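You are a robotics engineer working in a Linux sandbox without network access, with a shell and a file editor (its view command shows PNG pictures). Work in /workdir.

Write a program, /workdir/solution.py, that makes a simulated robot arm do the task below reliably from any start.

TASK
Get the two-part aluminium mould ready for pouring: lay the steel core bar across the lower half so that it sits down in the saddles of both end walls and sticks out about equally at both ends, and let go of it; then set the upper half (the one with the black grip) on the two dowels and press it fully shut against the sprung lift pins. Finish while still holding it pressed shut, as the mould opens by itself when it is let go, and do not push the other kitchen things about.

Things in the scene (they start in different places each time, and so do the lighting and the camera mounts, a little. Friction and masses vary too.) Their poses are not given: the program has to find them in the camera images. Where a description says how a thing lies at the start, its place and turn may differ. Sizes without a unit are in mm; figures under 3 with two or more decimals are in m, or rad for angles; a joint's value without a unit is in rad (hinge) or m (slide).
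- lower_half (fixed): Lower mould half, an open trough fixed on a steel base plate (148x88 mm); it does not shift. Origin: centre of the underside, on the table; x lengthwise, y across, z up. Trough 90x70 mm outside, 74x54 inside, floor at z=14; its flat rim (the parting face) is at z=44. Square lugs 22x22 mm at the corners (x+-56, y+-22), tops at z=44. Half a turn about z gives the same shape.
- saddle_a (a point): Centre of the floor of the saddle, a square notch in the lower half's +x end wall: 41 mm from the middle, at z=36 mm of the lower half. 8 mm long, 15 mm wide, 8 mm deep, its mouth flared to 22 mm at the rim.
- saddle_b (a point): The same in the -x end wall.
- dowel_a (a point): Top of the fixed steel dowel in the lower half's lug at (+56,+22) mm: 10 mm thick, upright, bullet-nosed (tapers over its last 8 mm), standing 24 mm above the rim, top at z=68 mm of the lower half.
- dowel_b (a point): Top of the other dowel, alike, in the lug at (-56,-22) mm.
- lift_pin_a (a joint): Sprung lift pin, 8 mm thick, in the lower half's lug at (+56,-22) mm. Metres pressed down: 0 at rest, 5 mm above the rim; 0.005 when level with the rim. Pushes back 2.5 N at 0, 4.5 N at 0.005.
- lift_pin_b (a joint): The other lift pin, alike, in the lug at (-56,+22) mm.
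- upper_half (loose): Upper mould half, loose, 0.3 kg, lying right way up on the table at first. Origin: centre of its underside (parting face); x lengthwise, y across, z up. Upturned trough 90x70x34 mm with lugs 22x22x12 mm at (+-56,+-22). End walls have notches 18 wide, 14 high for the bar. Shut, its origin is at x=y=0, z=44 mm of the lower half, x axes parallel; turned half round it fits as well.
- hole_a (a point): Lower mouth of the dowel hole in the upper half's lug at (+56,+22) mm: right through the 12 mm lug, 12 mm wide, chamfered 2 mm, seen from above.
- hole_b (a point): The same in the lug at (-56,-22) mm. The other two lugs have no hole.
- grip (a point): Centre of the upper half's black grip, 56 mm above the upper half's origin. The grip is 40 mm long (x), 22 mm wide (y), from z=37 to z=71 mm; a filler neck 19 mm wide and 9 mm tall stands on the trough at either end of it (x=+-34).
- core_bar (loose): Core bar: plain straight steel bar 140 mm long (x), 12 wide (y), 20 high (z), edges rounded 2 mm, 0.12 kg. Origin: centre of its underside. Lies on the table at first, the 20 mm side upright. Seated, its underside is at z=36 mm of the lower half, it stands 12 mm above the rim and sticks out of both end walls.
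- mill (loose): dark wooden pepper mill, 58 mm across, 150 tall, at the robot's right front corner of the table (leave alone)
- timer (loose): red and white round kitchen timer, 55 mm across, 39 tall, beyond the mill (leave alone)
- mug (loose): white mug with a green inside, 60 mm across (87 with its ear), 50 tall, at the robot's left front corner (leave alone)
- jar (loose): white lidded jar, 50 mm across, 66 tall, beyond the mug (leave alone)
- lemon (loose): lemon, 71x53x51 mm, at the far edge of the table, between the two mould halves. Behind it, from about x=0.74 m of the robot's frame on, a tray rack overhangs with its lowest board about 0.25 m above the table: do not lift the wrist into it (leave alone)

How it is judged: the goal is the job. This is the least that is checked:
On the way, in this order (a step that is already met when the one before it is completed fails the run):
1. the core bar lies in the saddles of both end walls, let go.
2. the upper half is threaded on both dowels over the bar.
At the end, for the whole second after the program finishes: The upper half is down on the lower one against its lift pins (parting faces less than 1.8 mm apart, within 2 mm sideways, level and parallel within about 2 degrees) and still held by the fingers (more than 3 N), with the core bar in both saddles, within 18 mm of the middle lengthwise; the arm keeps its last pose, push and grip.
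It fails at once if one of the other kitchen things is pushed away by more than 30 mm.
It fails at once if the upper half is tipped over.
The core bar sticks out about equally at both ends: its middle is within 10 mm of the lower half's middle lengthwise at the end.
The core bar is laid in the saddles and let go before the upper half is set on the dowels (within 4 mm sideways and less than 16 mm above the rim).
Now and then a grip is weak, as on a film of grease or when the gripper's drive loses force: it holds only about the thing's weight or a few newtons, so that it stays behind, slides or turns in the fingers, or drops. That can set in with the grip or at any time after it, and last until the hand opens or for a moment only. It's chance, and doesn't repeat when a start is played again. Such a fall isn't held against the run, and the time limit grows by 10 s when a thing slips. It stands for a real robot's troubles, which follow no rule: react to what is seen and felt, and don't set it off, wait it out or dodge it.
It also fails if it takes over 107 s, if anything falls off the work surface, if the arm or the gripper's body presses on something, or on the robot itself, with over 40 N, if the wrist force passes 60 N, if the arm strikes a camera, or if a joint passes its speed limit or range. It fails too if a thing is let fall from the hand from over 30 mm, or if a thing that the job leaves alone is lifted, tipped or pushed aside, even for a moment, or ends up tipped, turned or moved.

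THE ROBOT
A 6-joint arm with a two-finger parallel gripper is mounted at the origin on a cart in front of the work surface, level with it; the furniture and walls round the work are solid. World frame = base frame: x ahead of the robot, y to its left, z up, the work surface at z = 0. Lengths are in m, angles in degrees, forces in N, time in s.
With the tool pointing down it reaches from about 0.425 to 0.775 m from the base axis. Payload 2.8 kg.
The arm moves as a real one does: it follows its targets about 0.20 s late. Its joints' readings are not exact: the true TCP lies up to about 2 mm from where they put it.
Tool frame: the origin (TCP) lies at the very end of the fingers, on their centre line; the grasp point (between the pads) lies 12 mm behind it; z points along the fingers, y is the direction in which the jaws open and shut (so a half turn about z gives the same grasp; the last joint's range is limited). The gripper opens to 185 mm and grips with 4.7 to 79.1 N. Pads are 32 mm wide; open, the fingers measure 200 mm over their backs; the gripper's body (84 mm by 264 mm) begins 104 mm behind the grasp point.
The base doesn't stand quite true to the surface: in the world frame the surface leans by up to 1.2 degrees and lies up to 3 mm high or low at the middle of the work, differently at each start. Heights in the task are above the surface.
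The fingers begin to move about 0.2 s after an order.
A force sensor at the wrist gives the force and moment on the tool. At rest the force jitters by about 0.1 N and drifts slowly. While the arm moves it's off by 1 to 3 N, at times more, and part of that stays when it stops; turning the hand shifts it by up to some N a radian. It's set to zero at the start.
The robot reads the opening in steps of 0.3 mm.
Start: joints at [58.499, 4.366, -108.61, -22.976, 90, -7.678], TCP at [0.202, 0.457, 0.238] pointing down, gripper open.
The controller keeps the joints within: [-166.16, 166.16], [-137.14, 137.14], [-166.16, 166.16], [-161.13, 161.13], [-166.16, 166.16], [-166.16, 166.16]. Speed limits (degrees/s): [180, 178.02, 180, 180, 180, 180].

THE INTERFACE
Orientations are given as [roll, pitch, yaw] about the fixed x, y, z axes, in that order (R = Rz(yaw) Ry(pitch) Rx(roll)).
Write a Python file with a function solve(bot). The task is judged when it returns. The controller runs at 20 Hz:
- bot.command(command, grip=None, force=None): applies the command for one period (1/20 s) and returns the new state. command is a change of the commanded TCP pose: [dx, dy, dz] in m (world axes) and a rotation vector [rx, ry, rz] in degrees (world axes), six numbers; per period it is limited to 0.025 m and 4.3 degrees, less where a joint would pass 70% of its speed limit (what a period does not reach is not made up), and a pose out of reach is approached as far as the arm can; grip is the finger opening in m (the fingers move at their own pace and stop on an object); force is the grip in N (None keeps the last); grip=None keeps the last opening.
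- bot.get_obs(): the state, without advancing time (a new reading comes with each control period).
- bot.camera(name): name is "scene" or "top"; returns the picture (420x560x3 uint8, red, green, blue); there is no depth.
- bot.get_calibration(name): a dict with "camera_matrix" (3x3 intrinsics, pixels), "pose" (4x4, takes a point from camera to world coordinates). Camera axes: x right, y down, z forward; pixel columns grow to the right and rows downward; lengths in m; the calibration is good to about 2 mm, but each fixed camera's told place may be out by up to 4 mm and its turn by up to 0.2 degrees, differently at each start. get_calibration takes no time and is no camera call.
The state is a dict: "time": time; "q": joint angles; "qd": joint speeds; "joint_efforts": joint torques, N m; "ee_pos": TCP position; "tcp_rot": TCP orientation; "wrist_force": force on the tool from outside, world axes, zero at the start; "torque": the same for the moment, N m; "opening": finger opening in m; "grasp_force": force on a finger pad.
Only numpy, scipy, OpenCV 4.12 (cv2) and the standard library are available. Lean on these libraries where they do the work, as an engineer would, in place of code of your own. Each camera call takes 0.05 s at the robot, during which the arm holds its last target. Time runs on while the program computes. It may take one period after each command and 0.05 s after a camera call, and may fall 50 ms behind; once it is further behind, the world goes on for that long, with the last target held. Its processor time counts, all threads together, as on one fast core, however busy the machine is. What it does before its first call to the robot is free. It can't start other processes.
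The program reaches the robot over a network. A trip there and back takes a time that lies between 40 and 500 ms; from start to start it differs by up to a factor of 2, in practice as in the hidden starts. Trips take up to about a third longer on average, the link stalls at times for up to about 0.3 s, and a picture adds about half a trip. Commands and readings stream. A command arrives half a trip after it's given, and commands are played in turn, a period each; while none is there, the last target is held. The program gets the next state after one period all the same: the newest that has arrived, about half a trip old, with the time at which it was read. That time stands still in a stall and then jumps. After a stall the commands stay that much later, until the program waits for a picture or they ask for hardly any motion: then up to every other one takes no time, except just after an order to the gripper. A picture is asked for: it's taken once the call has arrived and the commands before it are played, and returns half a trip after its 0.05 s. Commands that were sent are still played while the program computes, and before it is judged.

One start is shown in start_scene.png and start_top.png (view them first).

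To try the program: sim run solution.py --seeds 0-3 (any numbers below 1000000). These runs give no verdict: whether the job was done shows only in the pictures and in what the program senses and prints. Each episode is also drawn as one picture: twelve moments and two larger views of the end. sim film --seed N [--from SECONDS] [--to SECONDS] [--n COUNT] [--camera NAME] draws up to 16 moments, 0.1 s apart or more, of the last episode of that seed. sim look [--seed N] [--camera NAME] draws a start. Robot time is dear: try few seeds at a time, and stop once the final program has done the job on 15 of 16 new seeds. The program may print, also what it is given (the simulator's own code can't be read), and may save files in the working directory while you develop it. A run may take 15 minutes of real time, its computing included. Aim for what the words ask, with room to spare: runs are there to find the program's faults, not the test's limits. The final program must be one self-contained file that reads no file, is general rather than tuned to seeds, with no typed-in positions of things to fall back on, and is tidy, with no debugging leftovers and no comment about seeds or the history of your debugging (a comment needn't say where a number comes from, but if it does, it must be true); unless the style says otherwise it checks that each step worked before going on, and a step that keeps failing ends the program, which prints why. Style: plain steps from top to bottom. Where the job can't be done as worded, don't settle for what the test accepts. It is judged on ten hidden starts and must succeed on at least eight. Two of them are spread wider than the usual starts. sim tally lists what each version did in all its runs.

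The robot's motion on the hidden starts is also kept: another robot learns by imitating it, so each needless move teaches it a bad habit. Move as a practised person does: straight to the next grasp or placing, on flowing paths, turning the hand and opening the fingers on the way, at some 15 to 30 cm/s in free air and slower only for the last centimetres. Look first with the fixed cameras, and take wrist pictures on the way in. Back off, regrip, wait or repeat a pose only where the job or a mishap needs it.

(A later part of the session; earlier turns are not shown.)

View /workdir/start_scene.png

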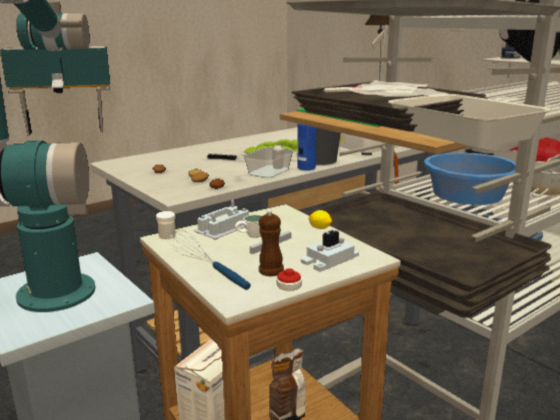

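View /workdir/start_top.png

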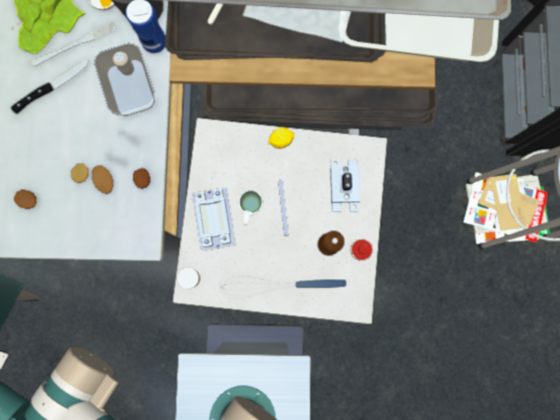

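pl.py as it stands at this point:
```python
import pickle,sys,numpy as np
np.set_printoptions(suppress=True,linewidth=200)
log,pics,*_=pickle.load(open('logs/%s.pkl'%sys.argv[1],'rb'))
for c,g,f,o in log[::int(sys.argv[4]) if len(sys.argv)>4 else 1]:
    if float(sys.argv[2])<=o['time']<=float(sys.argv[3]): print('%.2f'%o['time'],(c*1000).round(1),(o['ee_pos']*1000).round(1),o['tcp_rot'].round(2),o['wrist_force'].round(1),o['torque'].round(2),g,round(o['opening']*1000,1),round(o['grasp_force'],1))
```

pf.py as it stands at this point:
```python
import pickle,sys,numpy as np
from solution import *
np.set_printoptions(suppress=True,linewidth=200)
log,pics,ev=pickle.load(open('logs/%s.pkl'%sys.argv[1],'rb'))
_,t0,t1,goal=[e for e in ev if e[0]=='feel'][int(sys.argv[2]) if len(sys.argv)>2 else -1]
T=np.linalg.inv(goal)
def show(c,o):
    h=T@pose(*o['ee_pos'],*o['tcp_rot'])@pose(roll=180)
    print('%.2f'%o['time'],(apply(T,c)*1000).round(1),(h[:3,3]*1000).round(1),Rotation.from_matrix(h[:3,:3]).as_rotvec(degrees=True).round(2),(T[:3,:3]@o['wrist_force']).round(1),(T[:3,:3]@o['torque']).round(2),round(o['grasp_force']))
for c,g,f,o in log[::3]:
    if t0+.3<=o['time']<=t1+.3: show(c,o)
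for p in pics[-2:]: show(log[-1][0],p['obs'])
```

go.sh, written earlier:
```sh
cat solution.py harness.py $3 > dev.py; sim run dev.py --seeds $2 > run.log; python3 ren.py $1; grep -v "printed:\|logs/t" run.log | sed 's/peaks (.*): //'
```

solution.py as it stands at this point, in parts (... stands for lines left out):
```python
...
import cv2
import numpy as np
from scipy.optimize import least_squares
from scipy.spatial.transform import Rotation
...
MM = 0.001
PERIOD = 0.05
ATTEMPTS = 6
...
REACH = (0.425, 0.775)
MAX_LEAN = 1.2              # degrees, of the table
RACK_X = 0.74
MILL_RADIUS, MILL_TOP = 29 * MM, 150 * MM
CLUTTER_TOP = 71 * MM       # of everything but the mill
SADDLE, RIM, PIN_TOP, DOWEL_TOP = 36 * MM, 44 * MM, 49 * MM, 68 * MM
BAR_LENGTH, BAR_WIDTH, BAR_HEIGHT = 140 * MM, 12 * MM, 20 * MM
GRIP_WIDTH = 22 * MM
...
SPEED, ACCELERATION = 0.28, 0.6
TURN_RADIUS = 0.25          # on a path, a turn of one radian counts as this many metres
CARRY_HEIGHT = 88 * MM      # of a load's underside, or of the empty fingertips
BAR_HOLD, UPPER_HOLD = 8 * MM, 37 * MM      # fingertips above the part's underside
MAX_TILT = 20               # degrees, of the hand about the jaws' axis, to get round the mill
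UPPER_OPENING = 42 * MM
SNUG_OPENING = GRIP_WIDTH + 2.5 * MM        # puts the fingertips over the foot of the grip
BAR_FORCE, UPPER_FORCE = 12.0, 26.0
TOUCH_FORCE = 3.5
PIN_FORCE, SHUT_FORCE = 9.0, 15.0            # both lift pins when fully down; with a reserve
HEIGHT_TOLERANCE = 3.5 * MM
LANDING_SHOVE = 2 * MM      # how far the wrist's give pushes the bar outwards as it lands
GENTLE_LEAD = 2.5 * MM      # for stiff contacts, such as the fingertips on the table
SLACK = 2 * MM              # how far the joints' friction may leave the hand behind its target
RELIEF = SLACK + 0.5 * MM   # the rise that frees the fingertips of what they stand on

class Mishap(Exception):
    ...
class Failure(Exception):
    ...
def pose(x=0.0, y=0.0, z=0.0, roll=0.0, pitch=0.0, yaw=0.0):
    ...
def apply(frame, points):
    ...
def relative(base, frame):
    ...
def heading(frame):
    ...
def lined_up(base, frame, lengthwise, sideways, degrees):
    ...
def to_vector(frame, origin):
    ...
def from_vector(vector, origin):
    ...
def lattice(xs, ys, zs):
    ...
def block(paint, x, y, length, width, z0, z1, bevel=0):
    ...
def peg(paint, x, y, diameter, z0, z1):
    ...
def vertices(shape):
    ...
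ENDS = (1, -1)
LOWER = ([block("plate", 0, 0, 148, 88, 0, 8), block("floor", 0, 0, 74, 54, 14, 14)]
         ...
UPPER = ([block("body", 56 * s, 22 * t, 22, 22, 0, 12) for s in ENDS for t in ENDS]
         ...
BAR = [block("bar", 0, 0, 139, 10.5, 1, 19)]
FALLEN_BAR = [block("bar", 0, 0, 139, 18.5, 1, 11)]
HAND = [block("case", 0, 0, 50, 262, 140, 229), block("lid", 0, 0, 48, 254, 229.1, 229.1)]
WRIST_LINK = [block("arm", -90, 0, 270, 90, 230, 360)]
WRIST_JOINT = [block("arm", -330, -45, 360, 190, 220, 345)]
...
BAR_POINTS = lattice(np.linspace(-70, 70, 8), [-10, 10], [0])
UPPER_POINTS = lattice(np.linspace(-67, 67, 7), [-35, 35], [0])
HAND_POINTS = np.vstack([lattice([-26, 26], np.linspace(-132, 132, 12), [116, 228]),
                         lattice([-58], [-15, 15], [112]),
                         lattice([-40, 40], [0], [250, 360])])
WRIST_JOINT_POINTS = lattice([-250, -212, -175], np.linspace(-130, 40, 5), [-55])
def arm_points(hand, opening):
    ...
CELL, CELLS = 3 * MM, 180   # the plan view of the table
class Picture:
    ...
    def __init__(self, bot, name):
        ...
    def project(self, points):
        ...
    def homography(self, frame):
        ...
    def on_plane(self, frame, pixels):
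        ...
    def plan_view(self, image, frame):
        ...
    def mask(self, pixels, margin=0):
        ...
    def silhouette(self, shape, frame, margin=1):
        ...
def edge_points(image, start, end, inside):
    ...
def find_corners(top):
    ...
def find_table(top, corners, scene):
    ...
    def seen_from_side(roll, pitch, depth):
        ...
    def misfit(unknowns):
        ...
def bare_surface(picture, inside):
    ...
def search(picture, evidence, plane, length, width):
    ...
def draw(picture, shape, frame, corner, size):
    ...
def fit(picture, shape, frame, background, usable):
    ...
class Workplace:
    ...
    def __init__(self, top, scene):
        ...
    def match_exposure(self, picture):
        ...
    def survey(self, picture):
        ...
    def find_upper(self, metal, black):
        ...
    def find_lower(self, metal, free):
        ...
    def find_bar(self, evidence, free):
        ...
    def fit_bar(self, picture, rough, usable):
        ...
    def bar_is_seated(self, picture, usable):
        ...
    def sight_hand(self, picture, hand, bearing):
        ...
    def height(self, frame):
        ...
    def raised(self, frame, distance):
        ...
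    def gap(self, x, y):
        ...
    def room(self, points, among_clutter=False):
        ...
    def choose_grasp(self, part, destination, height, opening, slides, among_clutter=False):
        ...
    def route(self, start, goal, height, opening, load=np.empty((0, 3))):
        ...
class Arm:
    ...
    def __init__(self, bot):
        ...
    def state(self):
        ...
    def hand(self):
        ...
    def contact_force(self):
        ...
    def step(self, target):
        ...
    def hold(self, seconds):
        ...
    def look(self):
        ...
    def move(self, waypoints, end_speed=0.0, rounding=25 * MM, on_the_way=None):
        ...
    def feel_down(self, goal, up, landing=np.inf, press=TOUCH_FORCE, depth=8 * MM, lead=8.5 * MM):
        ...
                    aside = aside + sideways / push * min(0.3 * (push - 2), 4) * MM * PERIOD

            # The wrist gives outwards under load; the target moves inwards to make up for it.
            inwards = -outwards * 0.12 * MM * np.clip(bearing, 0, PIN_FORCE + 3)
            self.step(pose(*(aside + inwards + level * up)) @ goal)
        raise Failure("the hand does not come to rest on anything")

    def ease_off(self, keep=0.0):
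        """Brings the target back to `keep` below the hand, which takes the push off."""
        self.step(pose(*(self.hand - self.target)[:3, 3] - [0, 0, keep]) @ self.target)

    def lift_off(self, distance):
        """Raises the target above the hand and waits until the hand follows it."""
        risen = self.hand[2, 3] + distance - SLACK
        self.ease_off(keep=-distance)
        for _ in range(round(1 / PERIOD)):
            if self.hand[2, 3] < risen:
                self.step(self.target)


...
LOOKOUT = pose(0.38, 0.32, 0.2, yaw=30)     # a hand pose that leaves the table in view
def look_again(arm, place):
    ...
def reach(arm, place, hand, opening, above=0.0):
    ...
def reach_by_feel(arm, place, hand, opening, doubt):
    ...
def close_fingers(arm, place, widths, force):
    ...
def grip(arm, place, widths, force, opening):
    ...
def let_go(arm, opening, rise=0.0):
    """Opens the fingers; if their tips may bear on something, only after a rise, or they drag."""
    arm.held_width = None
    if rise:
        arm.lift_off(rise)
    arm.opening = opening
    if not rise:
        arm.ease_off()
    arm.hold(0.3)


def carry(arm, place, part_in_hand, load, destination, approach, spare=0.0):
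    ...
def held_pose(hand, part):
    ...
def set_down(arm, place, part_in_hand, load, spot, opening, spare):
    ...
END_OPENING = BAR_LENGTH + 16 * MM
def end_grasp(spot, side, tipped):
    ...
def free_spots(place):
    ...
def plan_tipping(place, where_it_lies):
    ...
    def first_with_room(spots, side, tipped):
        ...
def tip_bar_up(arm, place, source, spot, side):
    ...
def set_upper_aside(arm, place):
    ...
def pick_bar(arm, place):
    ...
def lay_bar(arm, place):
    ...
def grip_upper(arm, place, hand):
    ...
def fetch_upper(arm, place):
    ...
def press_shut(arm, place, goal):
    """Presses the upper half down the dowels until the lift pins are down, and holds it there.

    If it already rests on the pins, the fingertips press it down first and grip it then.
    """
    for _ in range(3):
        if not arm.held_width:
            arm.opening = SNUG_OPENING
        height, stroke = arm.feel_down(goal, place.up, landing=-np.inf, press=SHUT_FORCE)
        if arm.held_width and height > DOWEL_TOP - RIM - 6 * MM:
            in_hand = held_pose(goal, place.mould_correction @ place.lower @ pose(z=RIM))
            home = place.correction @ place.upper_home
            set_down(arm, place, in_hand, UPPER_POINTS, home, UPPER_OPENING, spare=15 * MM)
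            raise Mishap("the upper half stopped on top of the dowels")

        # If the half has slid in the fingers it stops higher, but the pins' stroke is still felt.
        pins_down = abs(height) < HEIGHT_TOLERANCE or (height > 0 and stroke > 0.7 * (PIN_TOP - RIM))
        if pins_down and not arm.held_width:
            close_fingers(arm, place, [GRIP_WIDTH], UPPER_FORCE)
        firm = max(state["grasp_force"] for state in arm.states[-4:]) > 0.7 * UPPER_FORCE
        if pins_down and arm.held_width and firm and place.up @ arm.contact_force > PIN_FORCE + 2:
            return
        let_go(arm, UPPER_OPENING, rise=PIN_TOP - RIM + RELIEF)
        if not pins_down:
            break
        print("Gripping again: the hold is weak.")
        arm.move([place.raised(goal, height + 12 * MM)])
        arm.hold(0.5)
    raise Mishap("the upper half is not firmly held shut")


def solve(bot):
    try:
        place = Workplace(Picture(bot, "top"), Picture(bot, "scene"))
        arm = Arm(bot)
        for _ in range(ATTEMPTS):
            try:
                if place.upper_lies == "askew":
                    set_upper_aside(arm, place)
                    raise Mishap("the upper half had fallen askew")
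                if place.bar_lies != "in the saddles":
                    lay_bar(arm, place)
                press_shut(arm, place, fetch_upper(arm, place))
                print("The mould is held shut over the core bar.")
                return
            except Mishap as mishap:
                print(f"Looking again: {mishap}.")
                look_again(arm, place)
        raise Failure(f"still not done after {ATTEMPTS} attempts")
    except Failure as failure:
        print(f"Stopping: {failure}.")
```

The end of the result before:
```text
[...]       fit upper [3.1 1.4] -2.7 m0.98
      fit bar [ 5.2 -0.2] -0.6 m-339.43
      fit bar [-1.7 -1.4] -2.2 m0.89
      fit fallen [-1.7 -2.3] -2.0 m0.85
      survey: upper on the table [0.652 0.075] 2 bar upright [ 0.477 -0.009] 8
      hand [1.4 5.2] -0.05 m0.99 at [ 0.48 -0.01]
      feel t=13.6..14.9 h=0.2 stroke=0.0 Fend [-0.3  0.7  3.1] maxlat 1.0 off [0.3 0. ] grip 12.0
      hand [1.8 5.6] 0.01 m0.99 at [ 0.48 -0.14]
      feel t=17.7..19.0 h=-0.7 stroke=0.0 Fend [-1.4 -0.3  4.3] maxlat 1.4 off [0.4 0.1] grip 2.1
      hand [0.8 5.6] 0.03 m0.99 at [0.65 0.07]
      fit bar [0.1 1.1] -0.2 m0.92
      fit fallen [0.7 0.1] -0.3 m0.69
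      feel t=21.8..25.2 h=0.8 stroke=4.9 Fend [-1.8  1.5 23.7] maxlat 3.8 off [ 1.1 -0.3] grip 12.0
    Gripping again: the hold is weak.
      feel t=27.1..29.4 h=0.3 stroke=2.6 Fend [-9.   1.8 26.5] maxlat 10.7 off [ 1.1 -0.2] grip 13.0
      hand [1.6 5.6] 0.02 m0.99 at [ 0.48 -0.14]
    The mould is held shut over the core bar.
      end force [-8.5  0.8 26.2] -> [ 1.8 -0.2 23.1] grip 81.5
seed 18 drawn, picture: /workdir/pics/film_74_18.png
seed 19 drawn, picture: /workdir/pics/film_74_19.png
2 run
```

```bash
cd /workdir && python3 pl.py h019 25 33 2 | cut -c1-150; python3 pf.py h019 | tail -3; python3 pl.py h019 3.5 7.5 2 | cut -c1-150
```

```text
25.03 [ 477.2 -135.9   78.4] [ 479.6 -136.9   80.4] [-179.18   -1.1   -15.04] [-1.8 -0.1 20.1] [0.15 0.74 0.  ] 0.0 21.8 12.0
25.03 [ 477.2 -135.9   78.4] [ 479.6 -136.9   80.4] [-179.18   -1.1   -15.04] [-1.8 -0.1 20.1] [0.15 0.74 0.  ] 0.0 21.8 12.0
25.23 [ 477.2 -135.9   78.3] [ 479.6 -136.9   80.4] [-179.18   -1.09  -15.04] [-1.8 -0.1 20.1] [ 0.14  0.75 -0.  ] 0.0 21.8 12.0
25.35 [ 479.6 -136.9   87.9] [ 479.6 -136.9   80.4] [-179.18   -1.09  -15.03] [-1.8 -0.1 20.1] [ 0.14  0.74 -0.  ] 0.0 21.8 12.0
25.43 [ 479.6 -136.9   87.9] [ 479.6 -136.8   80.4] [-179.18   -1.09  -15.03] [-1.8 -0.2 19.8] [0.13 0.75 0.  ] 0.0 21.8 12.0
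25.54 [ 479.6 -136.9   87.9] [ 479.4 -136.8   80.4] [-179.17   -1.06  -15.03] [ 4.5 -3.  16.6] [-0.45 -0.72  0.02] 0.0 21.8 11.8
25.64 [ 479.6 -136.9   87.9] [ 477.3 -135.9   81.2] [-179.11   -0.58  -15.04] [ 4.4 -5.6  2.6] [-1.32 -1.15 -0.01] 0.0 22.2 7.8
25.74 [ 479.6 -136.9   87.9] [ 477.4 -135.9   83.3] [-179.09   -0.48  -15.04] [ 3.5 -5.3  2.3] [-1.16 -0.76 -0.01] 0.0 22.2 7.5
25.84 [ 479.6 -136.9   87.9] [ 477.6 -136.    84.6] [-179.08   -0.42  -15.04] [ 1.4 -3.3  1.6] [-0.66 -0.22 -0.03] 0.0 22.2 7.2
25.94 [ 479.6 -136.9   87.9] [ 477.7 -136.    85.5] [-179.07   -0.4   -15.04] [ 1.4 -2.2 -1.7] [-0.33 -0.18 -0.01] 0.0 21.8 5.9
26.04 [ 479.6 -136.9   87.9] [ 477.8 -136.    85.8] [-179.06   -0.39  -15.06] [ 1.  -1.1 -3.5] [-0.14 -0.09  0.01] 0.0 21.8 5.6
26.15 [ 479.6 -136.9   87.9] [ 478.2 -136.2   86.4] [-179.07   -0.45  -15.06] [ 0.4 -0.7 -3.6] [-0.05  0.01  0.01] 0.042 21.8 5.6
26.24 [ 479.6 -136.9   87.9] [ 478.7 -136.4   87.1] [-179.09   -0.54  -15.06] [ 0.7 -0.9 -3.2] [-0.04  0.02 -0.  ] 0.042 21.8 5.6
26.35 [ 479.6 -136.9   87.9] [ 479.1 -136.6   87.6] [-179.1    -0.61  -15.06] [ 0.6 -1.1 -3.3] [-0.03  0.01  0.  ] 0.042 21.8 27.5
26.44 [ 479.5 -136.8   88.4] [ 479.2 -136.7   87.8] [-179.11   -0.63  -15.06] [-0.4 -1.2 -3.6] [-0.11  0.3  -0.  ] 0.042 21.8 27.4
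26.55 [ 478.6 -136.5   91.8] [ 479.6 -136.8   88.1] [-179.11   -0.68  -15.06] [ 0.5 -0.9 -0.1] [-0.03  0.02 -0.01] 0.042 27.1 0.0
26.65 [ 478.4 -136.4   92.3] [ 480.  -137.    88.6] [-179.12   -0.75  -15.06] [ 0.6 -1.   0. ] [-0.03  0.01  0.01] 0.042 39.6 0.0
26.75 [ 478.4 -136.4   92.3] [ 480. -137.   89.] [-179.13   -0.78  -15.06] [ 0.9 -1.   0.2] [-0.04 -0.    0.01] 0.042 41.8 0.0
26.84 [ 478.4 -136.4   92.3] [ 479.3 -136.7   90.1] [-179.11   -0.71  -15.06] [ 0.6 -0.5 -0.5] [-0.03  0.02 -0.  ] 0.042 41.8 0.0
26.94 [ 478.4 -136.4   92.3] [ 479.  -136.6   92. ] [-179.12   -0.76  -15.06] [ 0.4 -0.7 -0. ] [-0.02  0.02  0.02] 0.042 42.1 0.0
27.04 [ 478.4 -136.4   92.3] [ 479.  -136.6   92.9] [-179.13   -0.79  -15.06] [ 0.6 -1.2 -0.1] [-0.03  0.    0.01] 0.042 42.1 0.0
27.14 [ 478.4 -136.4   91.4] [ 478.8 -136.5   92.8] [-179.12   -0.74  -15.06] [ 0.5 -1.1 -0.3] [-0.04  0.02  0.02] 0.024499999999999997 42.1 0.0
27.25 [ 478.5 -136.4   89.6] [ 478.6 -136.4   92.7] [-179.11   -0.71  -15.06] [ 0.5 -1.  -0.3] [-0.04  0.02  0.01] 0.024499999999999997 42.1 0.0
27.35 [ 478.5 -136.4   87.8] [ 478.6 -136.4   92.7] [-179.11   -0.7   -15.06] [ 0.5 -1.1 -0.2] [-0.03  0.02 -0.  ] 0.024499999999999997 42.1 0.0
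27.44 [ 478.5 -136.4   86.1] [ 478.6 -136.4   92.7] [-179.11   -0.7   -15.06] [ 0.6 -1.1 -0.1] [-0.03  0.01  0.01] 0.024499999999999997 42.1 0.0
27.54 [ 478.5 -136.3   84.6] [ 478.8 -136.5   92.8] [-179.12   -0.74  -15.05] [ 0.3 -0.9 -0.2] [-0.01  0.03  0.  ] 0.024499999999999997 38.1 0.0
27.65 [ 478.5 -136.3   84. ] [ 480.4 -137.2   92.5] [-179.16   -1.    -15.06] [ 0.4 -1.  -0.1] [-0.03  0.02  0.01] 0.024499999999999997 26.2 0.0
27.74 [ 478.5 -136.3   83.6] [ 480.7 -137.3   90.6] [-179.16   -1.01  -15.06] [ 0.7 -1.2  0.2] [-0.04 -0.01  0.  ] 0.024499999999999997 24.6 0.0
27.84 [ 478.5 -136.3   82.4] [ 479.7 -136.9   87.6] [-179.13   -0.83  -15.07] [ 0.5 -1.1 -0.3] [-0.04  0.03  0.  ] 0.024499999999999997 24.6 0.0
27.95 [ 478.6 -136.3   81.3] [ 478.9 -136.6   85.5] [-179.12   -0.72  -15.08] [ 0.6 -1.   0.2] [-0.03  0.02  0.01] 0.024499999999999997 24.6 0.0
28.04 [ 478.4 -136.2   80.3] [ 479.1 -136.5   85. ] [-179.12   -0.76  -15.07] [ 0.2 -0.4  1.9] [0.12 0.1  0.02] 0.024499999999999997 24.6 0.8
28.15 [ 478.4 -136.2   79.3] [ 479.1 -136.4   84.1] [-179.13   -0.78  -15.06] [ 0.2 -0.7  2.4] [0.04 0.16 0.  ] 0.024499999999999997 24.6 1.1
28.24 [ 478.3 -136.2   78.8] [ 479.1 -136.3   83.1] [-179.12   -0.77  -15.05] [-0.1 -0.9  2.9] [0.03 0.13 0.  ] 0.024499999999999997 24.6 1.5
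28.34 [ 478.2 -136.1   78.7] [ 479.1 -136.3   82. ] [-179.12   -0.77  -15.05] [ 0.3 -1.2  4. ] [ 0.02  0.08 -0.01] 0.024499999999999997 24.6 1.9
28.44 [ 478.1 -136.1   78.3] [ 479.  -136.3   81. ] [-179.14   -0.78  -15.05] [ 0.5 -0.5  4.8] [ 0.09 -0.02  0.  ] 0.024499999999999997 24.6 2.3
28.53 [ 478.  -136.1   77.4] [ 479.  -136.3   80.4] [-179.15   -0.79  -15.05] [ 0.2 -1.3  7.2] [-0.04  0.12  0.01] 0.024499999999999997 24.6 3.6
28.64 [ 477.5 -135.9   76.8] [ 479.1 -136.5   80.2] [-179.19   -0.84  -15.04] [-1.6 -0.9 10.3] [0.16 0.54 0.03] 0.024499999999999997 24.6 5.3
28.74 [ 477.3 -135.9   76.6] [ 479.3 -136.6   80.1] [-179.19   -0.9   -15.05] [-2.  -0.5 12.2] [0.33 0.61 0.04] 0.024499999999999997 24.6 6.1
28.84 [ 477.2 -135.9   78.1] [ 479.5 -136.7   80. ] [-179.21   -0.97  -15.05] [-5.9  0.3 18.9] [0.6  1.53 0.07] 0.024499999999999997 24.6 9.4
28.93 [ 477.2 -135.9   78. ] [ 479.6 -136.8   79.9] [-179.22   -1.04  -15.05] [-9.3  1.2 24.6] [0.83 2.32 0.09] 0.024499999999999997 24.6 12.2
29.03 [ 477.2 -135.9   78. ] [ 479.6 -136.8   79.9] [-179.23   -1.1   -15.04] [-9.1  1.2 26.2] [0.82 2.27 0.1 ] 0.024499999999999997 24.6 12.9
29.14 [ 477.2 -135.9   77.9] [ 479.6 -136.8   79.9] [-179.23   -1.1   -15.05] [-8.4  0.8 26.3] [0.75 2.13 0.09] 0.024499999999999997 24.6 13.0
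29.24 [ 477.2 -135.9   77.9] [ 479.6 -136.8   79.9] [-179.23   -1.1   -15.05] [-8.5  0.7 26.4] [0.76 2.14 0.09] 0.024499999999999997 24.6 13.0
29.35 [ 477.2 -135.9   77.9] [ 479.6 -136.8   79.9] [-179.23   -1.1   -15.04] [-8.5  0.8 26.3] [0.75 2.14 0.09] 0.024499999999999997 24.6 13.0
29.43 [ 477.2 -135.9   77.9] [ 479.6 -136.8   79.9] [-179.23   -1.1   -15.05] [-8.5  0.7 26.4] [0.75 2.14 0.09] 0.0 24.6 13.0
29.54 [ 477.2 -135.9   77.9] [ 479.6 -136.8   80. ] [-179.23   -1.11  -15.05] [-8.6  0.8 26.3] [0.75 2.13 0.09] 0.0 24.6 13.0
29.64 [ 477.2 -135.9   77.9] [ 479.6 -136.8   79.9] [-179.23   -1.1   -15.05] [-8.5  0.8 26.3] [0.75 2.13 0.1 ] 0.0 24.6 13.0
29.75 [ 477.2 -135.9   77.9] [ 479.6 -136.8   79.9] [-179.23   -1.11  -15.05] [-8.6  0.7 26.2] [0.76 2.13 0.1 ] 0.0 24.6 13.0
29.64 [-1.4  0.  -1.6] [ 1.1 -0.2  0.4] [-0.1  -0.47  0.  ] [-8.1 -1.1 26.4] [0.18 2.25 0.06] 13
30.44 [-1.4  0.  -1.6] [ 1.3 -0.2  0.5] [-0.11 -0.5   0.01] [ 2.1  0.7 23.1] [-0.01 -0.24  0.02] 81
30.77 [-1.4  0.  -1.6] [ 1.3 -0.2  0.5] [-0.11 -0.5   0.01] [ 2.   0.6 23. ] [-0.   -0.25  0.01] 81
3.53 [471.5  -2.5  92.3] [434.5  76.9 118.9] [-179.7    -0.78   19.09] [ 0.5 -0.4  0.2] [-0.02  0.03 -0.  ] 0.036000000000000004 35.9 0.0
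3.63 [476.  -12.3  82.2] [443.3  55.2 111.4] [-179.62   -0.67   16.49] [0.1 0.2 0. ] [-0.03  0.01  0.  ] 0.036000000000000004 35.9 0.0
3.73 [477.9 -16.   66.3] [452.3  35.4 105.5] [-179.59   -0.69   14.12] [-0.3 -0.2 -0.4] [-0.05 -0.01  0.01] 0.036000000000000004 35.9 0.0
3.83 [478.2 -15.9  44.8] [461.8  14.3  98.8] [-179.56   -0.74   11.6 ] [ 0.6 -0.3 -1. ] [-0.09 -0.01  0.01] 0.036000000000000004 35.9 0.0
3.93 [478.5 -15.6  27.1] [469.   -0.7  91.7] [-179.58   -0.88    9.85] [ 0.4 -1.6  0.1] [-0.11 -0.01 -0.  ] 0.036000000000000004 35.9 0.0
4.03 [478.6 -15.5  15.4] [474.1  -9.7  82.3] [-179.62   -1.06    8.85] [ 0.  -0.7 -0. ] [-0.1   0.05  0.  ] 0.036000000000000004 35.9 0.0
4.14 [478.7 -15.4  10. ] [480.4 -15.4  65.5] [-179.73   -1.46    8.3 ] [ 0.8 -1.5  0.6] [-0.08 -0.03  0.  ] 0.036000000000000004 35.9 0.0
4.24 [478.7 -15.4   8.7] [480.3 -16.5  46.3] [-179.65   -1.23    8.16] [ 0.2 -0.5 -0. ] [-0.04  0.02 -0.  ] 0.036000000000000004 35.9 0.0
4.33 [478.7 -15.4   8.7] [479.7 -16.6  31.2] [-179.59   -1.05    8.13] [ 0.4 -0.8 -0.5] [-0.03  0.03  0.02] 0.036000000000000004 35.9 0.0
4.43 [478.7 -15.4   8.7] [479.3 -16.6  20.1] [-179.55   -0.95    8.12] [ 0.3  0.1 -0.1] [-0.03  0.03  0.  ] 0.0 35.9 0.0
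4.54 [478.7 -15.4   8.7] [479.3 -16.4  14.2] [-179.52   -0.97    8.07] [ 0.4 -0.2 -0.3] [-0.02  0.01  0.  ] 0.0 35.9 0.0
4.63 [478.7 -15.4   8.7] [479.6 -16.3  12.2] [-179.51   -1.02    8.05] [ 0.7 -0.3 -0.3] [-0.03  0.02  0.01] 0.0 35.9 0.0
4.73 [478.7 -15.4   8.7] [479.6 -16.3  11.1] [-179.49   -1.02    8.03] [ 0.7 -0.7  0.2] [-0.03  0.01  0.01] 0.0 35.9 0.0
5.17 [478.7 -15.4   9.5] [479.3 -16.1   9.7] [-179.45   -0.97    8.02] [ 0.1 -0.9 -0.1] [-0.08  0.02 -0.  ] 0.0 11.9 6.8
5.27 [478.6 -15.5  15.1] [479.1 -16.    9.4] [-179.43   -0.93    8.02] [ 0.6 -0.8  0.3] [-0.09 -0.    0.  ] 0.0 11.9 3.1
5.38 [478.5 -15.6  26.5] [479.1 -16.    9.3] [-179.43   -0.92    8.  ] [ 0.6 -0.8  0.3] [-0.06  0.01  0.01] 0.0 11.9 3.1
5.48 [478.3 -15.8  43.6] [479.1 -16.    9.3] [-179.43   -0.92    7.99] [ 1.  -0.8  0.5] [-0.06 -0.07  0.03] 0.0 11.9 3.1
5.58 [478.  -16.1  65.2] [477.  -15.7  10.2] [-179.31   -0.56    7.99] [ 0.5 -0.5 -1.5] [-0.08 -0.01  0.  ] 0.0 11.9 3.1
5.67 [477.8 -16.6  82.6] [475.5 -15.4  16.4] [-179.25   -0.39    7.99] [ 0.6 -0.9 -0.9] [-0.09 -0.04  0.01] 0.0 11.9 3.1
5.78 [477.7 -20.8  93.3] [473.5 -15.   28.4] [-179.18   -0.18    7.99] [-0.3 -0.6 -1.2] [-0.03  0.02  0.01] 0.0 2.5 0.0
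5.88 [477.7 -20.8  96.1] [473.8 -15.   44. ] [-179.19   -0.22    7.99] [-0.2  0.2 -0.4] [-0.04  0.01  0.01] 0.0 0.6 0.0
5.97 [477.6 -20.9 104.7] [475.  -15.3  63.1] [-179.27   -0.44    7.99] [0.1 0.1 1. ] [-0.03 -0.01  0.01] 0.0 0.6 0.0
6.08 [476.7 -18.4 115.2] [475.9 -15.8  79. ] [-179.32   -0.68    7.94] [ 0.4 -0.4  0.5] [-0.02  0.    0.02] 0.0 0.6 0.0
6.17 [473.6  -7.7 123. ] [475.8 -17.   88.4] [-179.33   -0.71    7.72] [ 0.6 -0.4 -0.1] [-0.03  0.01 -0.  ] 0.0 0.6 0.0
6.27 [468.5   9.9 127.8] [474.5 -17.4  94. ] [-179.26   -0.49    7.6 ] [ 0.3 -0.6 -1.1] [-0.05  0.02 -0.  ] 0.0 0.6 0.0
6.38 [462.   32.9 133.2] [473.8 -17.3 103.2] [-179.24   -0.41    7.52] [ 0.9 -1.7 -0.3] [-0.09 -0.01  0.  ] 0.0 0.6 0.0
6.47 [454.9  57.6 138.9] [472.8 -13.6 112.4] [-179.27   -0.51    7.66] [ 1.1 -1.6  0.1] [-0.14 -0.02  0.  ] 0.0 0.6 0.0
6.58 [447.8  82.4 144.7] [469.9  -2.3 119.9] [-179.28   -0.55    8.36] [-0.1 -0.9  1. ] [-0.12 -0.    0.01] 0.0 0.6 0.0
6.68 [440.8 107.1 150.5] [466.6  17.1 127.9] [-179.32   -0.74    9.65] [ 1.4 -1.4 -0.4] [-0.09 -0.03  0.  ] 0.0 0.6 0.0
6.78 [433.7 131.8 156.2] [462.8  37.5 134.6] [-179.36   -0.9    11.01] [ 1.2 -0.9  0.6] [-0.05 -0.03  0.01] 0.0 0.6 0.0
6.88 [426.7 156.6 162. ] [455.6  63.4 140.9] [-179.38   -0.86   12.74] [ 0.2 -0.   0.1] [-0.05 -0.01  0.  ] 0.0 0.6 0.0
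6.97 [419.6 181.3 167.7] [447.7  85.8 144.9] [-179.38   -0.64   14.24] [ 1.7 -0.9  0.6] [-0.03 -0.02  0.  ] 0.0 0.6 0.0
7.08 [412.5 206.  173.5] [438.4 110.2 148.6] [-179.38   -0.29   15.89] [ 0.4 -0.7 -0.2] [-0.02  0.02  0.  ] 0.0 0.6 0.0
7.17 [405.5 230.8 179.2] [431.3 134.7 154.3] [-179.43   -0.23   17.54] [-0.2 -0.1  0.1] [-0.03 -0.01  0.01] 0.0 0.6 0.0
7.28 [398.4 255.5 185. ] [424.4 159.2 160.2] [-179.49   -0.19   19.19] [ 0.8 -0.6 -1. ] [-0.02 -0.   -0.  ] 0.0 0.6 0.0
7.38 [391.8 278.6 190.4] [416.8 185.8 166.3] [-179.55   -0.11   20.98] [ 0.5 -0.   0.6] [-0.02  0.    0.  ] 0.0 0.6 0.0
7.47 [386.6 296.7 194.6] [410.3 208.3 171.6] [-179.59   -0.05   22.49] [ 0.8 -0.6 -0.1] [-0.01 -0.02  0.01] 0.0 0.6 0.0
```

```bash
cd /workdir && python3 -c "
import pickle
log,pics,ev=pickle.load(open('logs/h019.pkl','rb'))
for p in pics[-4:]: o=p['obs']; print(o['time'],o['opening'],o['grasp_force'],o['wrist_force'])
"; python3 pl.py h019 4.6 5.3 | cut -c1-150
```

View /workdir/pics/film_74_19.png

```text
19.8 0.02184 35.54267909094051 [-1.16431672e-03 -1.13567686e+00  1.57415843e+01]
30.1333 0.02184 81.49518998114218 [ 1.68942105 -0.1731038  22.97302424]
30.4417 0.02184 81.49319865791767 [ 1.91816092 -0.15613015 23.11098802]
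30.775 0.02184 81.49392740284384 [ 1.80019776 -0.21085293 23.07051636]
4.63 [478.7 -15.4   8.7] [479.6 -16.3  12.2] [-179.51   -1.02    8.05] [ 0.7 -0.3 -0.3] [-0.03  0.02  0.01] 0.0 35.9 0.0
4.68 [478.7 -15.4   8.7] [479.6 -16.3  11.5] [-179.5    -1.03    8.04] [ 0.6 -0.6 -0. ] [-0.03  0.02  0.01] 0.0 35.9 0.0
4.73 [478.7 -15.4   8.7] [479.6 -16.3  11.1] [-179.49   -1.02    8.03] [ 0.7 -0.7  0.2] [-0.03  0.01  0.01] 0.0 35.9 0.0
4.78 [478.7 -15.4   8.7] [479.5 -16.2  10.8] [-179.48   -1.01    8.03] [ 0.5 -0.6 -0. ] [-0.02  0.02  0.  ] 0.0 35.9 0.0
5.17 [478.7 -15.4   9.5] [479.3 -16.1   9.7] [-179.45   -0.97    8.02] [ 0.1 -0.9 -0.1] [-0.08  0.02 -0.  ] 0.0 11.9 6.8
5.22 [478.7 -15.4  11.6] [479.2 -16.1   9.6] [-179.44   -0.95    8.02] [ 0.5 -0.7  0.2] [-0.1  0.  -0. ] 0.0 11.9 3.3
5.27 [478.6 -15.5  15.1] [479.1 -16.    9.4] [-179.43   -0.93    8.02] [ 0.6 -0.8  0.3] [-0.09 -0.    0.  ] 0.0 11.9 3.1
```

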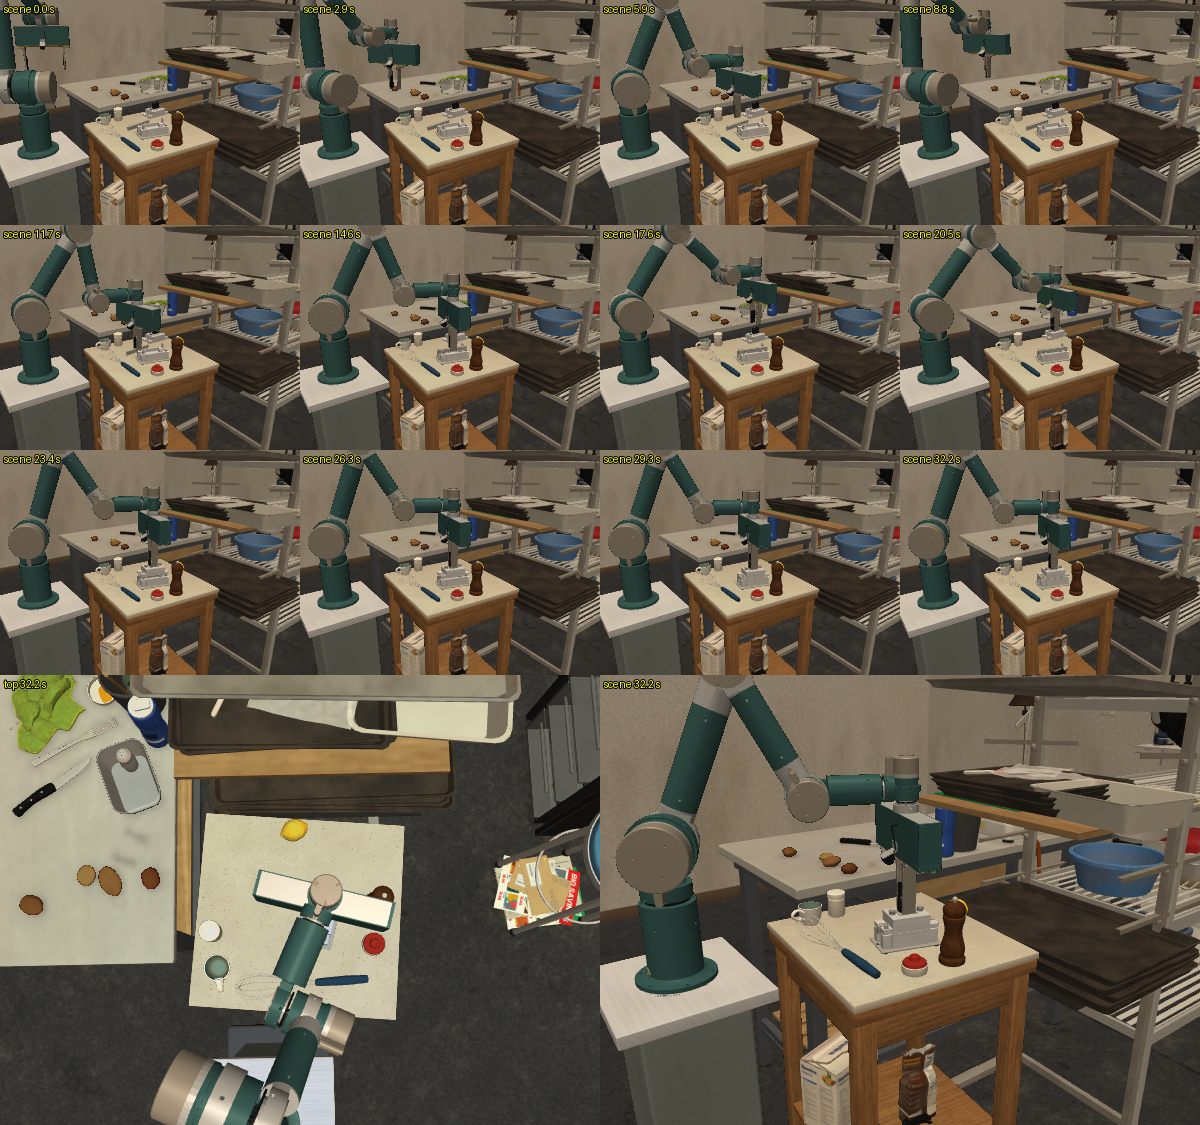

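```bash
cd /workdir && cat > i5.py <<'EOF'

_ps=press_shut; _I={'n':0}
def press_shut(arm,place,goal):
    if _I['n']==0:
        _I['n']=1
        arm.feel_down(goal,place.up); let_go(arm,UPPER_OPENING,7.5*MM); raise Mishap('injected')
    return _ps(arm,place,goal)
EOF
sh go.sh h 28 i5.py; sh go.sh h 8 i1.py; sh go.sh h 21 i2.py
```

```text
seed 28: ran (30.23 s, 0.77 s of it while the program computed)
  {'wrist_N': 24.91, 'joint_speed': 0.21}
      survey: upper on the table [0.572 0.097] 4 bar upright [0.523 0.007] -3
      hand [-0.7  4.7] 0.00 m0.99 at [0.52 0.01]
      feel t=7.2..8.6 h=0.8 stroke=0.0 Fend [-1.5  0.7  5.5] maxlat 1.6 off [0.3 0. ] grip 12.0
      hand [0.2 4.8] 0.05 m0.99 at [ 0.54 -0.16]
      feel t=11.3..12.3 h=2.1 stroke=0.0 Fend [-2.1 -0.9  4. ] maxlat 2.3 off [0.3 0.1] grip 2.5
      hand [-0.9  4.8] 0.01 m0.99 at [0.57 0.09]
      fit bar [-0.1  0.2] 0.3 m0.92
      fit fallen [1.1 1.7] -0.8 m0.72
      feel t=15.2..17.5 h=5.8 stroke=0.0 Fend [-0.9  0.7  4.4] maxlat 1.1 off [ 0.5 -0.1] grip 35.6
    Looking again: injected.
      fit upper [-0.4  0.1] -0.0 m0.97
      survey: upper on the dowels [ 0.543 -0.154] -10 bar in the saddles [0.523 0.007] -3
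      feel t=24.8..27.2 h=0.9 stroke=3.6 Fend [-4.5  2.1 18.6] maxlat 5.6 off [ 1.3 -0.2] grip 8.0
      hand [-0.1  4.9] 0.05 m0.99 at [ 0.54 -0.16]
    The mould is held shut over the core bar.
      end force [-4.7  0.9 19. ] -> [-3.   0.6 24.9] grip 54.6
seed 28 drawn, picture: /workdir/pics/film_75_28.png
1 run
seed 8: ran (58.24 s, 1.07 s of it while the program computed)
  {'wrist_N': 38.29, 'joint_speed': 0.42}
      survey: upper on the table [ 0.595 -0.158] -20 bar upright [0.527 0.009] -4
      hand [-0.6 -1.2] -0.06 m0.99 at [0.53 0.01]
    Looking again: the part slipped out of the fingers.
      fit upper [ 3.3 -0. ] 0.3 m0.98
      fit bar [ 0.2 -6.6] 4.0 m-7.68
      fit bar [-2.3  1.8] 1.4 m0.72
      fit fallen [-1.7  0.5] 1.4 m0.93
      survey: upper on the table [ 0.595 -0.158] -20 bar on its side [ 0.527 -0.   ] -4
      feel t=13.1..15.7 h=0.2 stroke=0.0 Fend [-3.7  1.2  4.7] maxlat 3.9 off [ 0.1 -0.3] grip 2.2
      hand [-0.6 -1.3] -0.05 m0.99 at [0.53 0.  ]
      feel t=18.9..21.1 h=-0.0 stroke=0.0 Fend [-1.5  0.1  5.2] maxlat 1.5 off [0.4 0.2] grip 12.0
      feel t=24.9..28.2 h=-1.3 stroke=0.0 Fend [-1.8 -0.4  3.1] maxlat 2.0 off [-0.5 -0.2] grip 2.1
      hand [0.1 0.6] -0.58 m0.97 at [0.53 0.01]
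      feel t=32.5..35.1 h=-0.7 stroke=0.0 Fend [-0.5  0.7  3.8] maxlat 1.7 off [ 0.5 -0.3] grip 26.0
      fit bar [-1.9  1.2] -0.0 m0.92
      fit fallen [-0.6  0.3] 0.1 m0.71
      hand [-0.6 -1.5] -0.05 m0.99 at [ 0.53 -0.04]
      feel t=42.4..44.1 h=-0.0 stroke=0.0 Fend [-1.  -0.8  3.5] maxlat 1.4 off [0.1 0.1] grip 12.0
      hand [-0.4 -1.3] -0.09 m0.99 at [0.59 0.09]
      feel t=47.0..48.5 h=-0.2 stroke=0.0 Fend [-0.9  0.8  3.7] maxlat 1.7 off [0.4 0.1] grip 1.5
      hand [-0.3 -1.2] -0.06 m0.99 at [ 0.6  -0.16]
      fit bar [-1.6  0.3] -0.2 m0.92
      fit fallen [ 0.6 -2.9] 0.1 m0.56
      feel t=51.5..55.7 h=0.1 stroke=4.7 Fend [-2.8 -0.2 20.8] maxlat 4.1 off [1.2 0.3] grip 47.5
    The mould is held shut over the core bar.
      end force [-3.9  4.5 18. ] -> [-3.8  4.4 18.1] grip 47.5
seed 8 drawn, picture: /workdir/pics/film_76_8.png
1 run
seed 21: ran (22.94 s, 0.54 s of it while the program computed)
  {'wrist_N': 17.64, 'joint_speed': 0.27}
      survey: upper on the table [ 0.506 -0.158] 9 bar upright [ 0.455 -0.04 ] 17
      hand [3.4 4.5] -0.10 m0.99 at [ 0.46 -0.04]
      feel t=7.1..8.7 h=0.1 stroke=0.0 Fend [-3.8 -8.5  5.6] maxlat 9.3 off [-0.1 -0.1] grip 12.0
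      hand [4.  4.8] -0.16 m0.99 at [0.63 0.07]
      feel t=11.4..12.4 h=2.2 stroke=0.0 Fend [-1.2  1.6  6.6] maxlat 2.0 off [0.7 0.1] grip 3.3
      hand [3.6 4.3] -0.10 m0.97 at [ 0.5  -0.16]
      fit bar [-1.   1.2] 0.1 m0.95
      fit fallen [ 0.5 -2.5] -0.3 m0.63
      feel t=15.2..20.9 h=0.2 stroke=24.1 Fend [-0.7  0.3 16.9] maxlat 7.2 off [ 0.7 -2.2] grip 21.1
    The mould is held shut over the core bar.
      end force [-0.6  0.1 14.3] -> [-0.7  0.2 14.4] grip 21.1
seed 21 drawn, picture: /workdir/pics/film_77_21.png
1 run
```

```bash
cd /workdir && cat > e.py <<'EOF'
exec(open('ed.py').read())
rep('''    if rise:
        arm.lift_off(rise)
    arm.opening = opening
    if not rise:
        arm.ease_off()
    arm.hold(0.3)
''','''    arm.lift_off(rise)
    arm.opening = opening
    arm.hold(0.3)
''')
rep('''    """Opens the fingers; if their tips may bear on something, only after a rise, or they drag."""''',
'''    """Eases off and opens the fingers. Tips that bear on something would drag without a `rise`."""''')
rep('''            if self.hand[2, 3] < risen:
                self.step(self.target)
''','''            if self.hand[2, 3] > risen:
                break
            self.step(self.target)
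''')
rep('def ease_off(self, keep=0.0):','def ease_off(self, keep):')
rep('''rise=PIN_TOP - RIM + RELIEF)
        if not pins_down:
            break
''','''rise=PIN_TOP - RIM + RELIEF)
''')
rep('''        if pins_down and not arm.held_width:
            close_fingers(arm, place, [GRIP_WIDTH], UPPER_FORCE)
''','''        if not pins_down:
            let_go(arm, UPPER_OPENING, RELIEF)
            raise Mishap("the upper half did not go all the way down")

        if not arm.held_width:
            close_fingers(arm, place, [GRIP_WIDTH], UPPER_FORCE)
''')
rep('''        if pins_down and arm.held_width and firm and place.up @ arm.contact_force > PIN_FORCE + 2:
            return
        let_go(arm, UPPER_OPENING, rise=PIN_TOP - RIM + RELIEF)
        print("Gripping again: the hold is weak.")
''','''        if arm.held_width and firm and place.up @ arm.contact_force > PIN_FORCE + 2:
            return
        print("Gripping again: the hold is weak.")
        let_go(arm, UPPER_OPENING, rise=PIN_TOP - RIM + RELIEF)
''')
rep('''                print("The mould is held shut over the core bar.")''','''                push = place.up @ arm.contact_force
                print(f"The mould is held shut over the core bar with {push:.0f} N.")''')
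rep('''PIN_FORCE, SHUT_FORCE = 9.0, 15.0            # both''','''PIN_FORCE, SHUT_FORCE = 9.0, 15.0           # both''')
save()
EOF
python3 e.py; awk 'length>100{print FILENAME": "FNR": "length}' solution.py; python3 - <<'EOF'
import ast,re
s=open('/workdir/solution.py').read(); t=ast.parse(s)
names=set()
for n in ast.walk(t):
    if isinstance(n,(ast.FunctionDef,ast.ClassDef)): names.add(n.name)
    if isinstance(n,ast.Name) and isinstance(n.ctx,ast.Store): names.add(n.id)
    if isinstance(n,ast.Attribute) and isinstance(n.ctx,ast.Store): names.add(n.attr)
print([n for n in names if len(re.findall(r'\b'+n+r'\b',s))<2])
EOF
sed -n '/^def grip_upper/,$p' solution.py
```

```text
solution.py: 379: 102
solution.py: 448: 102
solution.py: 453: 103
solution.py: 501: 102
solution.py: 535: 107
solution.py: 672: 101
solution.py: 680: 103
solution.py: 720: 101
solution.py: 809: 103
solution.py: 815: 102
solution.py: 954: 102
solution.py: 977: 101
[]
def grip_upper(arm, place, hand):
    """Slides the fingers down the grip until their tips stand on its foot, and closes them.

    The press then goes through the fingertips and does not rely on friction. Returns the
    hand's pose as it touched, with the picture taken meanwhile and its unhidden pixels.
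    """
    for _ in range(3):
        arm.opening = SNUG_OPENING
        place.foot_offset, _ = arm.feel_down(hand, place.up)
        touching = arm.hand
        arm.ease_off(keep=1.2 * MM)
        picture, visible = close_fingers(arm, place, [GRIP_WIDTH], UPPER_FORCE)
        if arm.held_width:
            return touching, picture, visible
        empty = arm.state["opening"] < GRIP_WIDTH / 2
        let_go(arm, UPPER_OPENING, RELIEF)
        if empty:
            break
        arm.move([place.raised(hand, place.foot_offset + 7 * MM)])
        arm.hold(0.5)
    raise Mishap("the fingers got no firm hold")


def fetch_upper(arm, place):
    """Brings the hand and the upper half over the dowels. Returns the hand's pose when shut."""
    shut = place.mould_correction @ place.lower @ pose(z=RIM)
    if place.upper_lies == "on the dowels":
        grasp = place.choose_grasp(shut, shut, UPPER_HOLD + place.foot_offset, UPPER_OPENING, [0])
        reach(arm, place, shut @ grasp, UPPER_OPENING, above=PIN_TOP - RIM + 9 * MM)
        return shut @ grasp

    upper = place.correction @ place.upper
    hand = upper @ place.choose_grasp(upper, shut, UPPER_HOLD, UPPER_OPENING, slides=[0])
    reach(arm, place, hand, UPPER_OPENING, above=9 * MM)
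    touching, picture, visible = grip_upper(arm, place, hand)
    in_view = visible[picture.silhouette(BAR, place.lower @ pose(z=SADDLE))].mean() > 0.5
    if not (place.bar_is_seated(picture, visible) if in_view else place.bar_lies == "in the saddles"):
        let_go(arm, UPPER_OPENING, RELIEF)
        raise Mishap("the bar is not known to lie in the saddles")
    in_hand = held_pose(touching, place.correction @ place.upper)
    return carry(arm, place, in_hand, UPPER_POINTS, shut, DOWEL_TOP - RIM + 9 * MM)


def press_shut(arm, place, goal):
    """Presses the upper half down the dowels until the lift pins are down, and holds it there.

    If it already rests on the pins, the fingertips press it down first and grip it then.
    """
    for _ in range(3):
        if not arm.held_width:
            arm.opening = SNUG_OPENING
        height, stroke = arm.feel_down(goal, place.up, landing=-np.inf, press=SHUT_FORCE)
        if arm.held_width and height > DOWEL_TOP - RIM - 6 * MM:
            in_hand = held_pose(goal, place.mould_correction @ place.lower @ pose(z=RIM))
            home = place.correction @ place.upper_home
            set_down(arm, place, in_hand, UPPER_POINTS, home, UPPER_OPENING, spare=15 * MM)
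            raise Mishap("the upper half stopped on top of the dowels")

        # If the half has slid in the fingers it stops higher, but the pins' stroke is still felt.
        pins_down = abs(height) < HEIGHT_TOLERANCE or (height > 0 and stroke > 0.7 * (PIN_TOP - RIM))
        if not pins_down:
            let_go(arm, UPPER_OPENING, RELIEF)
            raise Mishap("the upper half did not go all the way down")

        if not arm.held_width:
            close_fingers(arm, place, [GRIP_WIDTH], UPPER_FORCE)
        firm = max(state["grasp_force"] for state in arm.states[-4:]) > 0.7 * UPPER_FORCE
        if arm.held_width and firm and place.up @ arm.contact_force > PIN_FORCE + 2:
            return
        print("Gripping again: the hold is weak.")
        let_go(arm, UPPER_OPENING, rise=PIN_TOP - RIM + RELIEF)
        arm.move([place.raised(goal, height + 12 * MM)])
        arm.hold(0.5)
    raise Mishap("the upper half is not firmly held shut")


def solve(bot):
    try:
        place = Workplace(Picture(bot, "top"), Picture(bot, "scene"))
        arm = Arm(bot)
        for _ in range(ATTEMPTS):
            try:
                if place.upper_lies == "askew":
                    set_upper_aside(arm, place)
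                    raise Mishap("the upper half had fallen askew")
                if place.bar_lies != "in the saddles":
                    lay_bar(arm, place)
                press_shut(arm, place, fetch_upper(arm, place))
                push = place.up @ arm.contact_force
                print(f"The mould is held shut over the core bar with {push:.0f} N.")
                return
            except Mishap as mishap:
                print(f"Looking again: {mishap}.")
                look_again(arm, place)
        raise Failure(f"still not done after {ATTEMPTS} attempts")
    except Failure as failure:
        print(f"Stopping: {failure}.")
```

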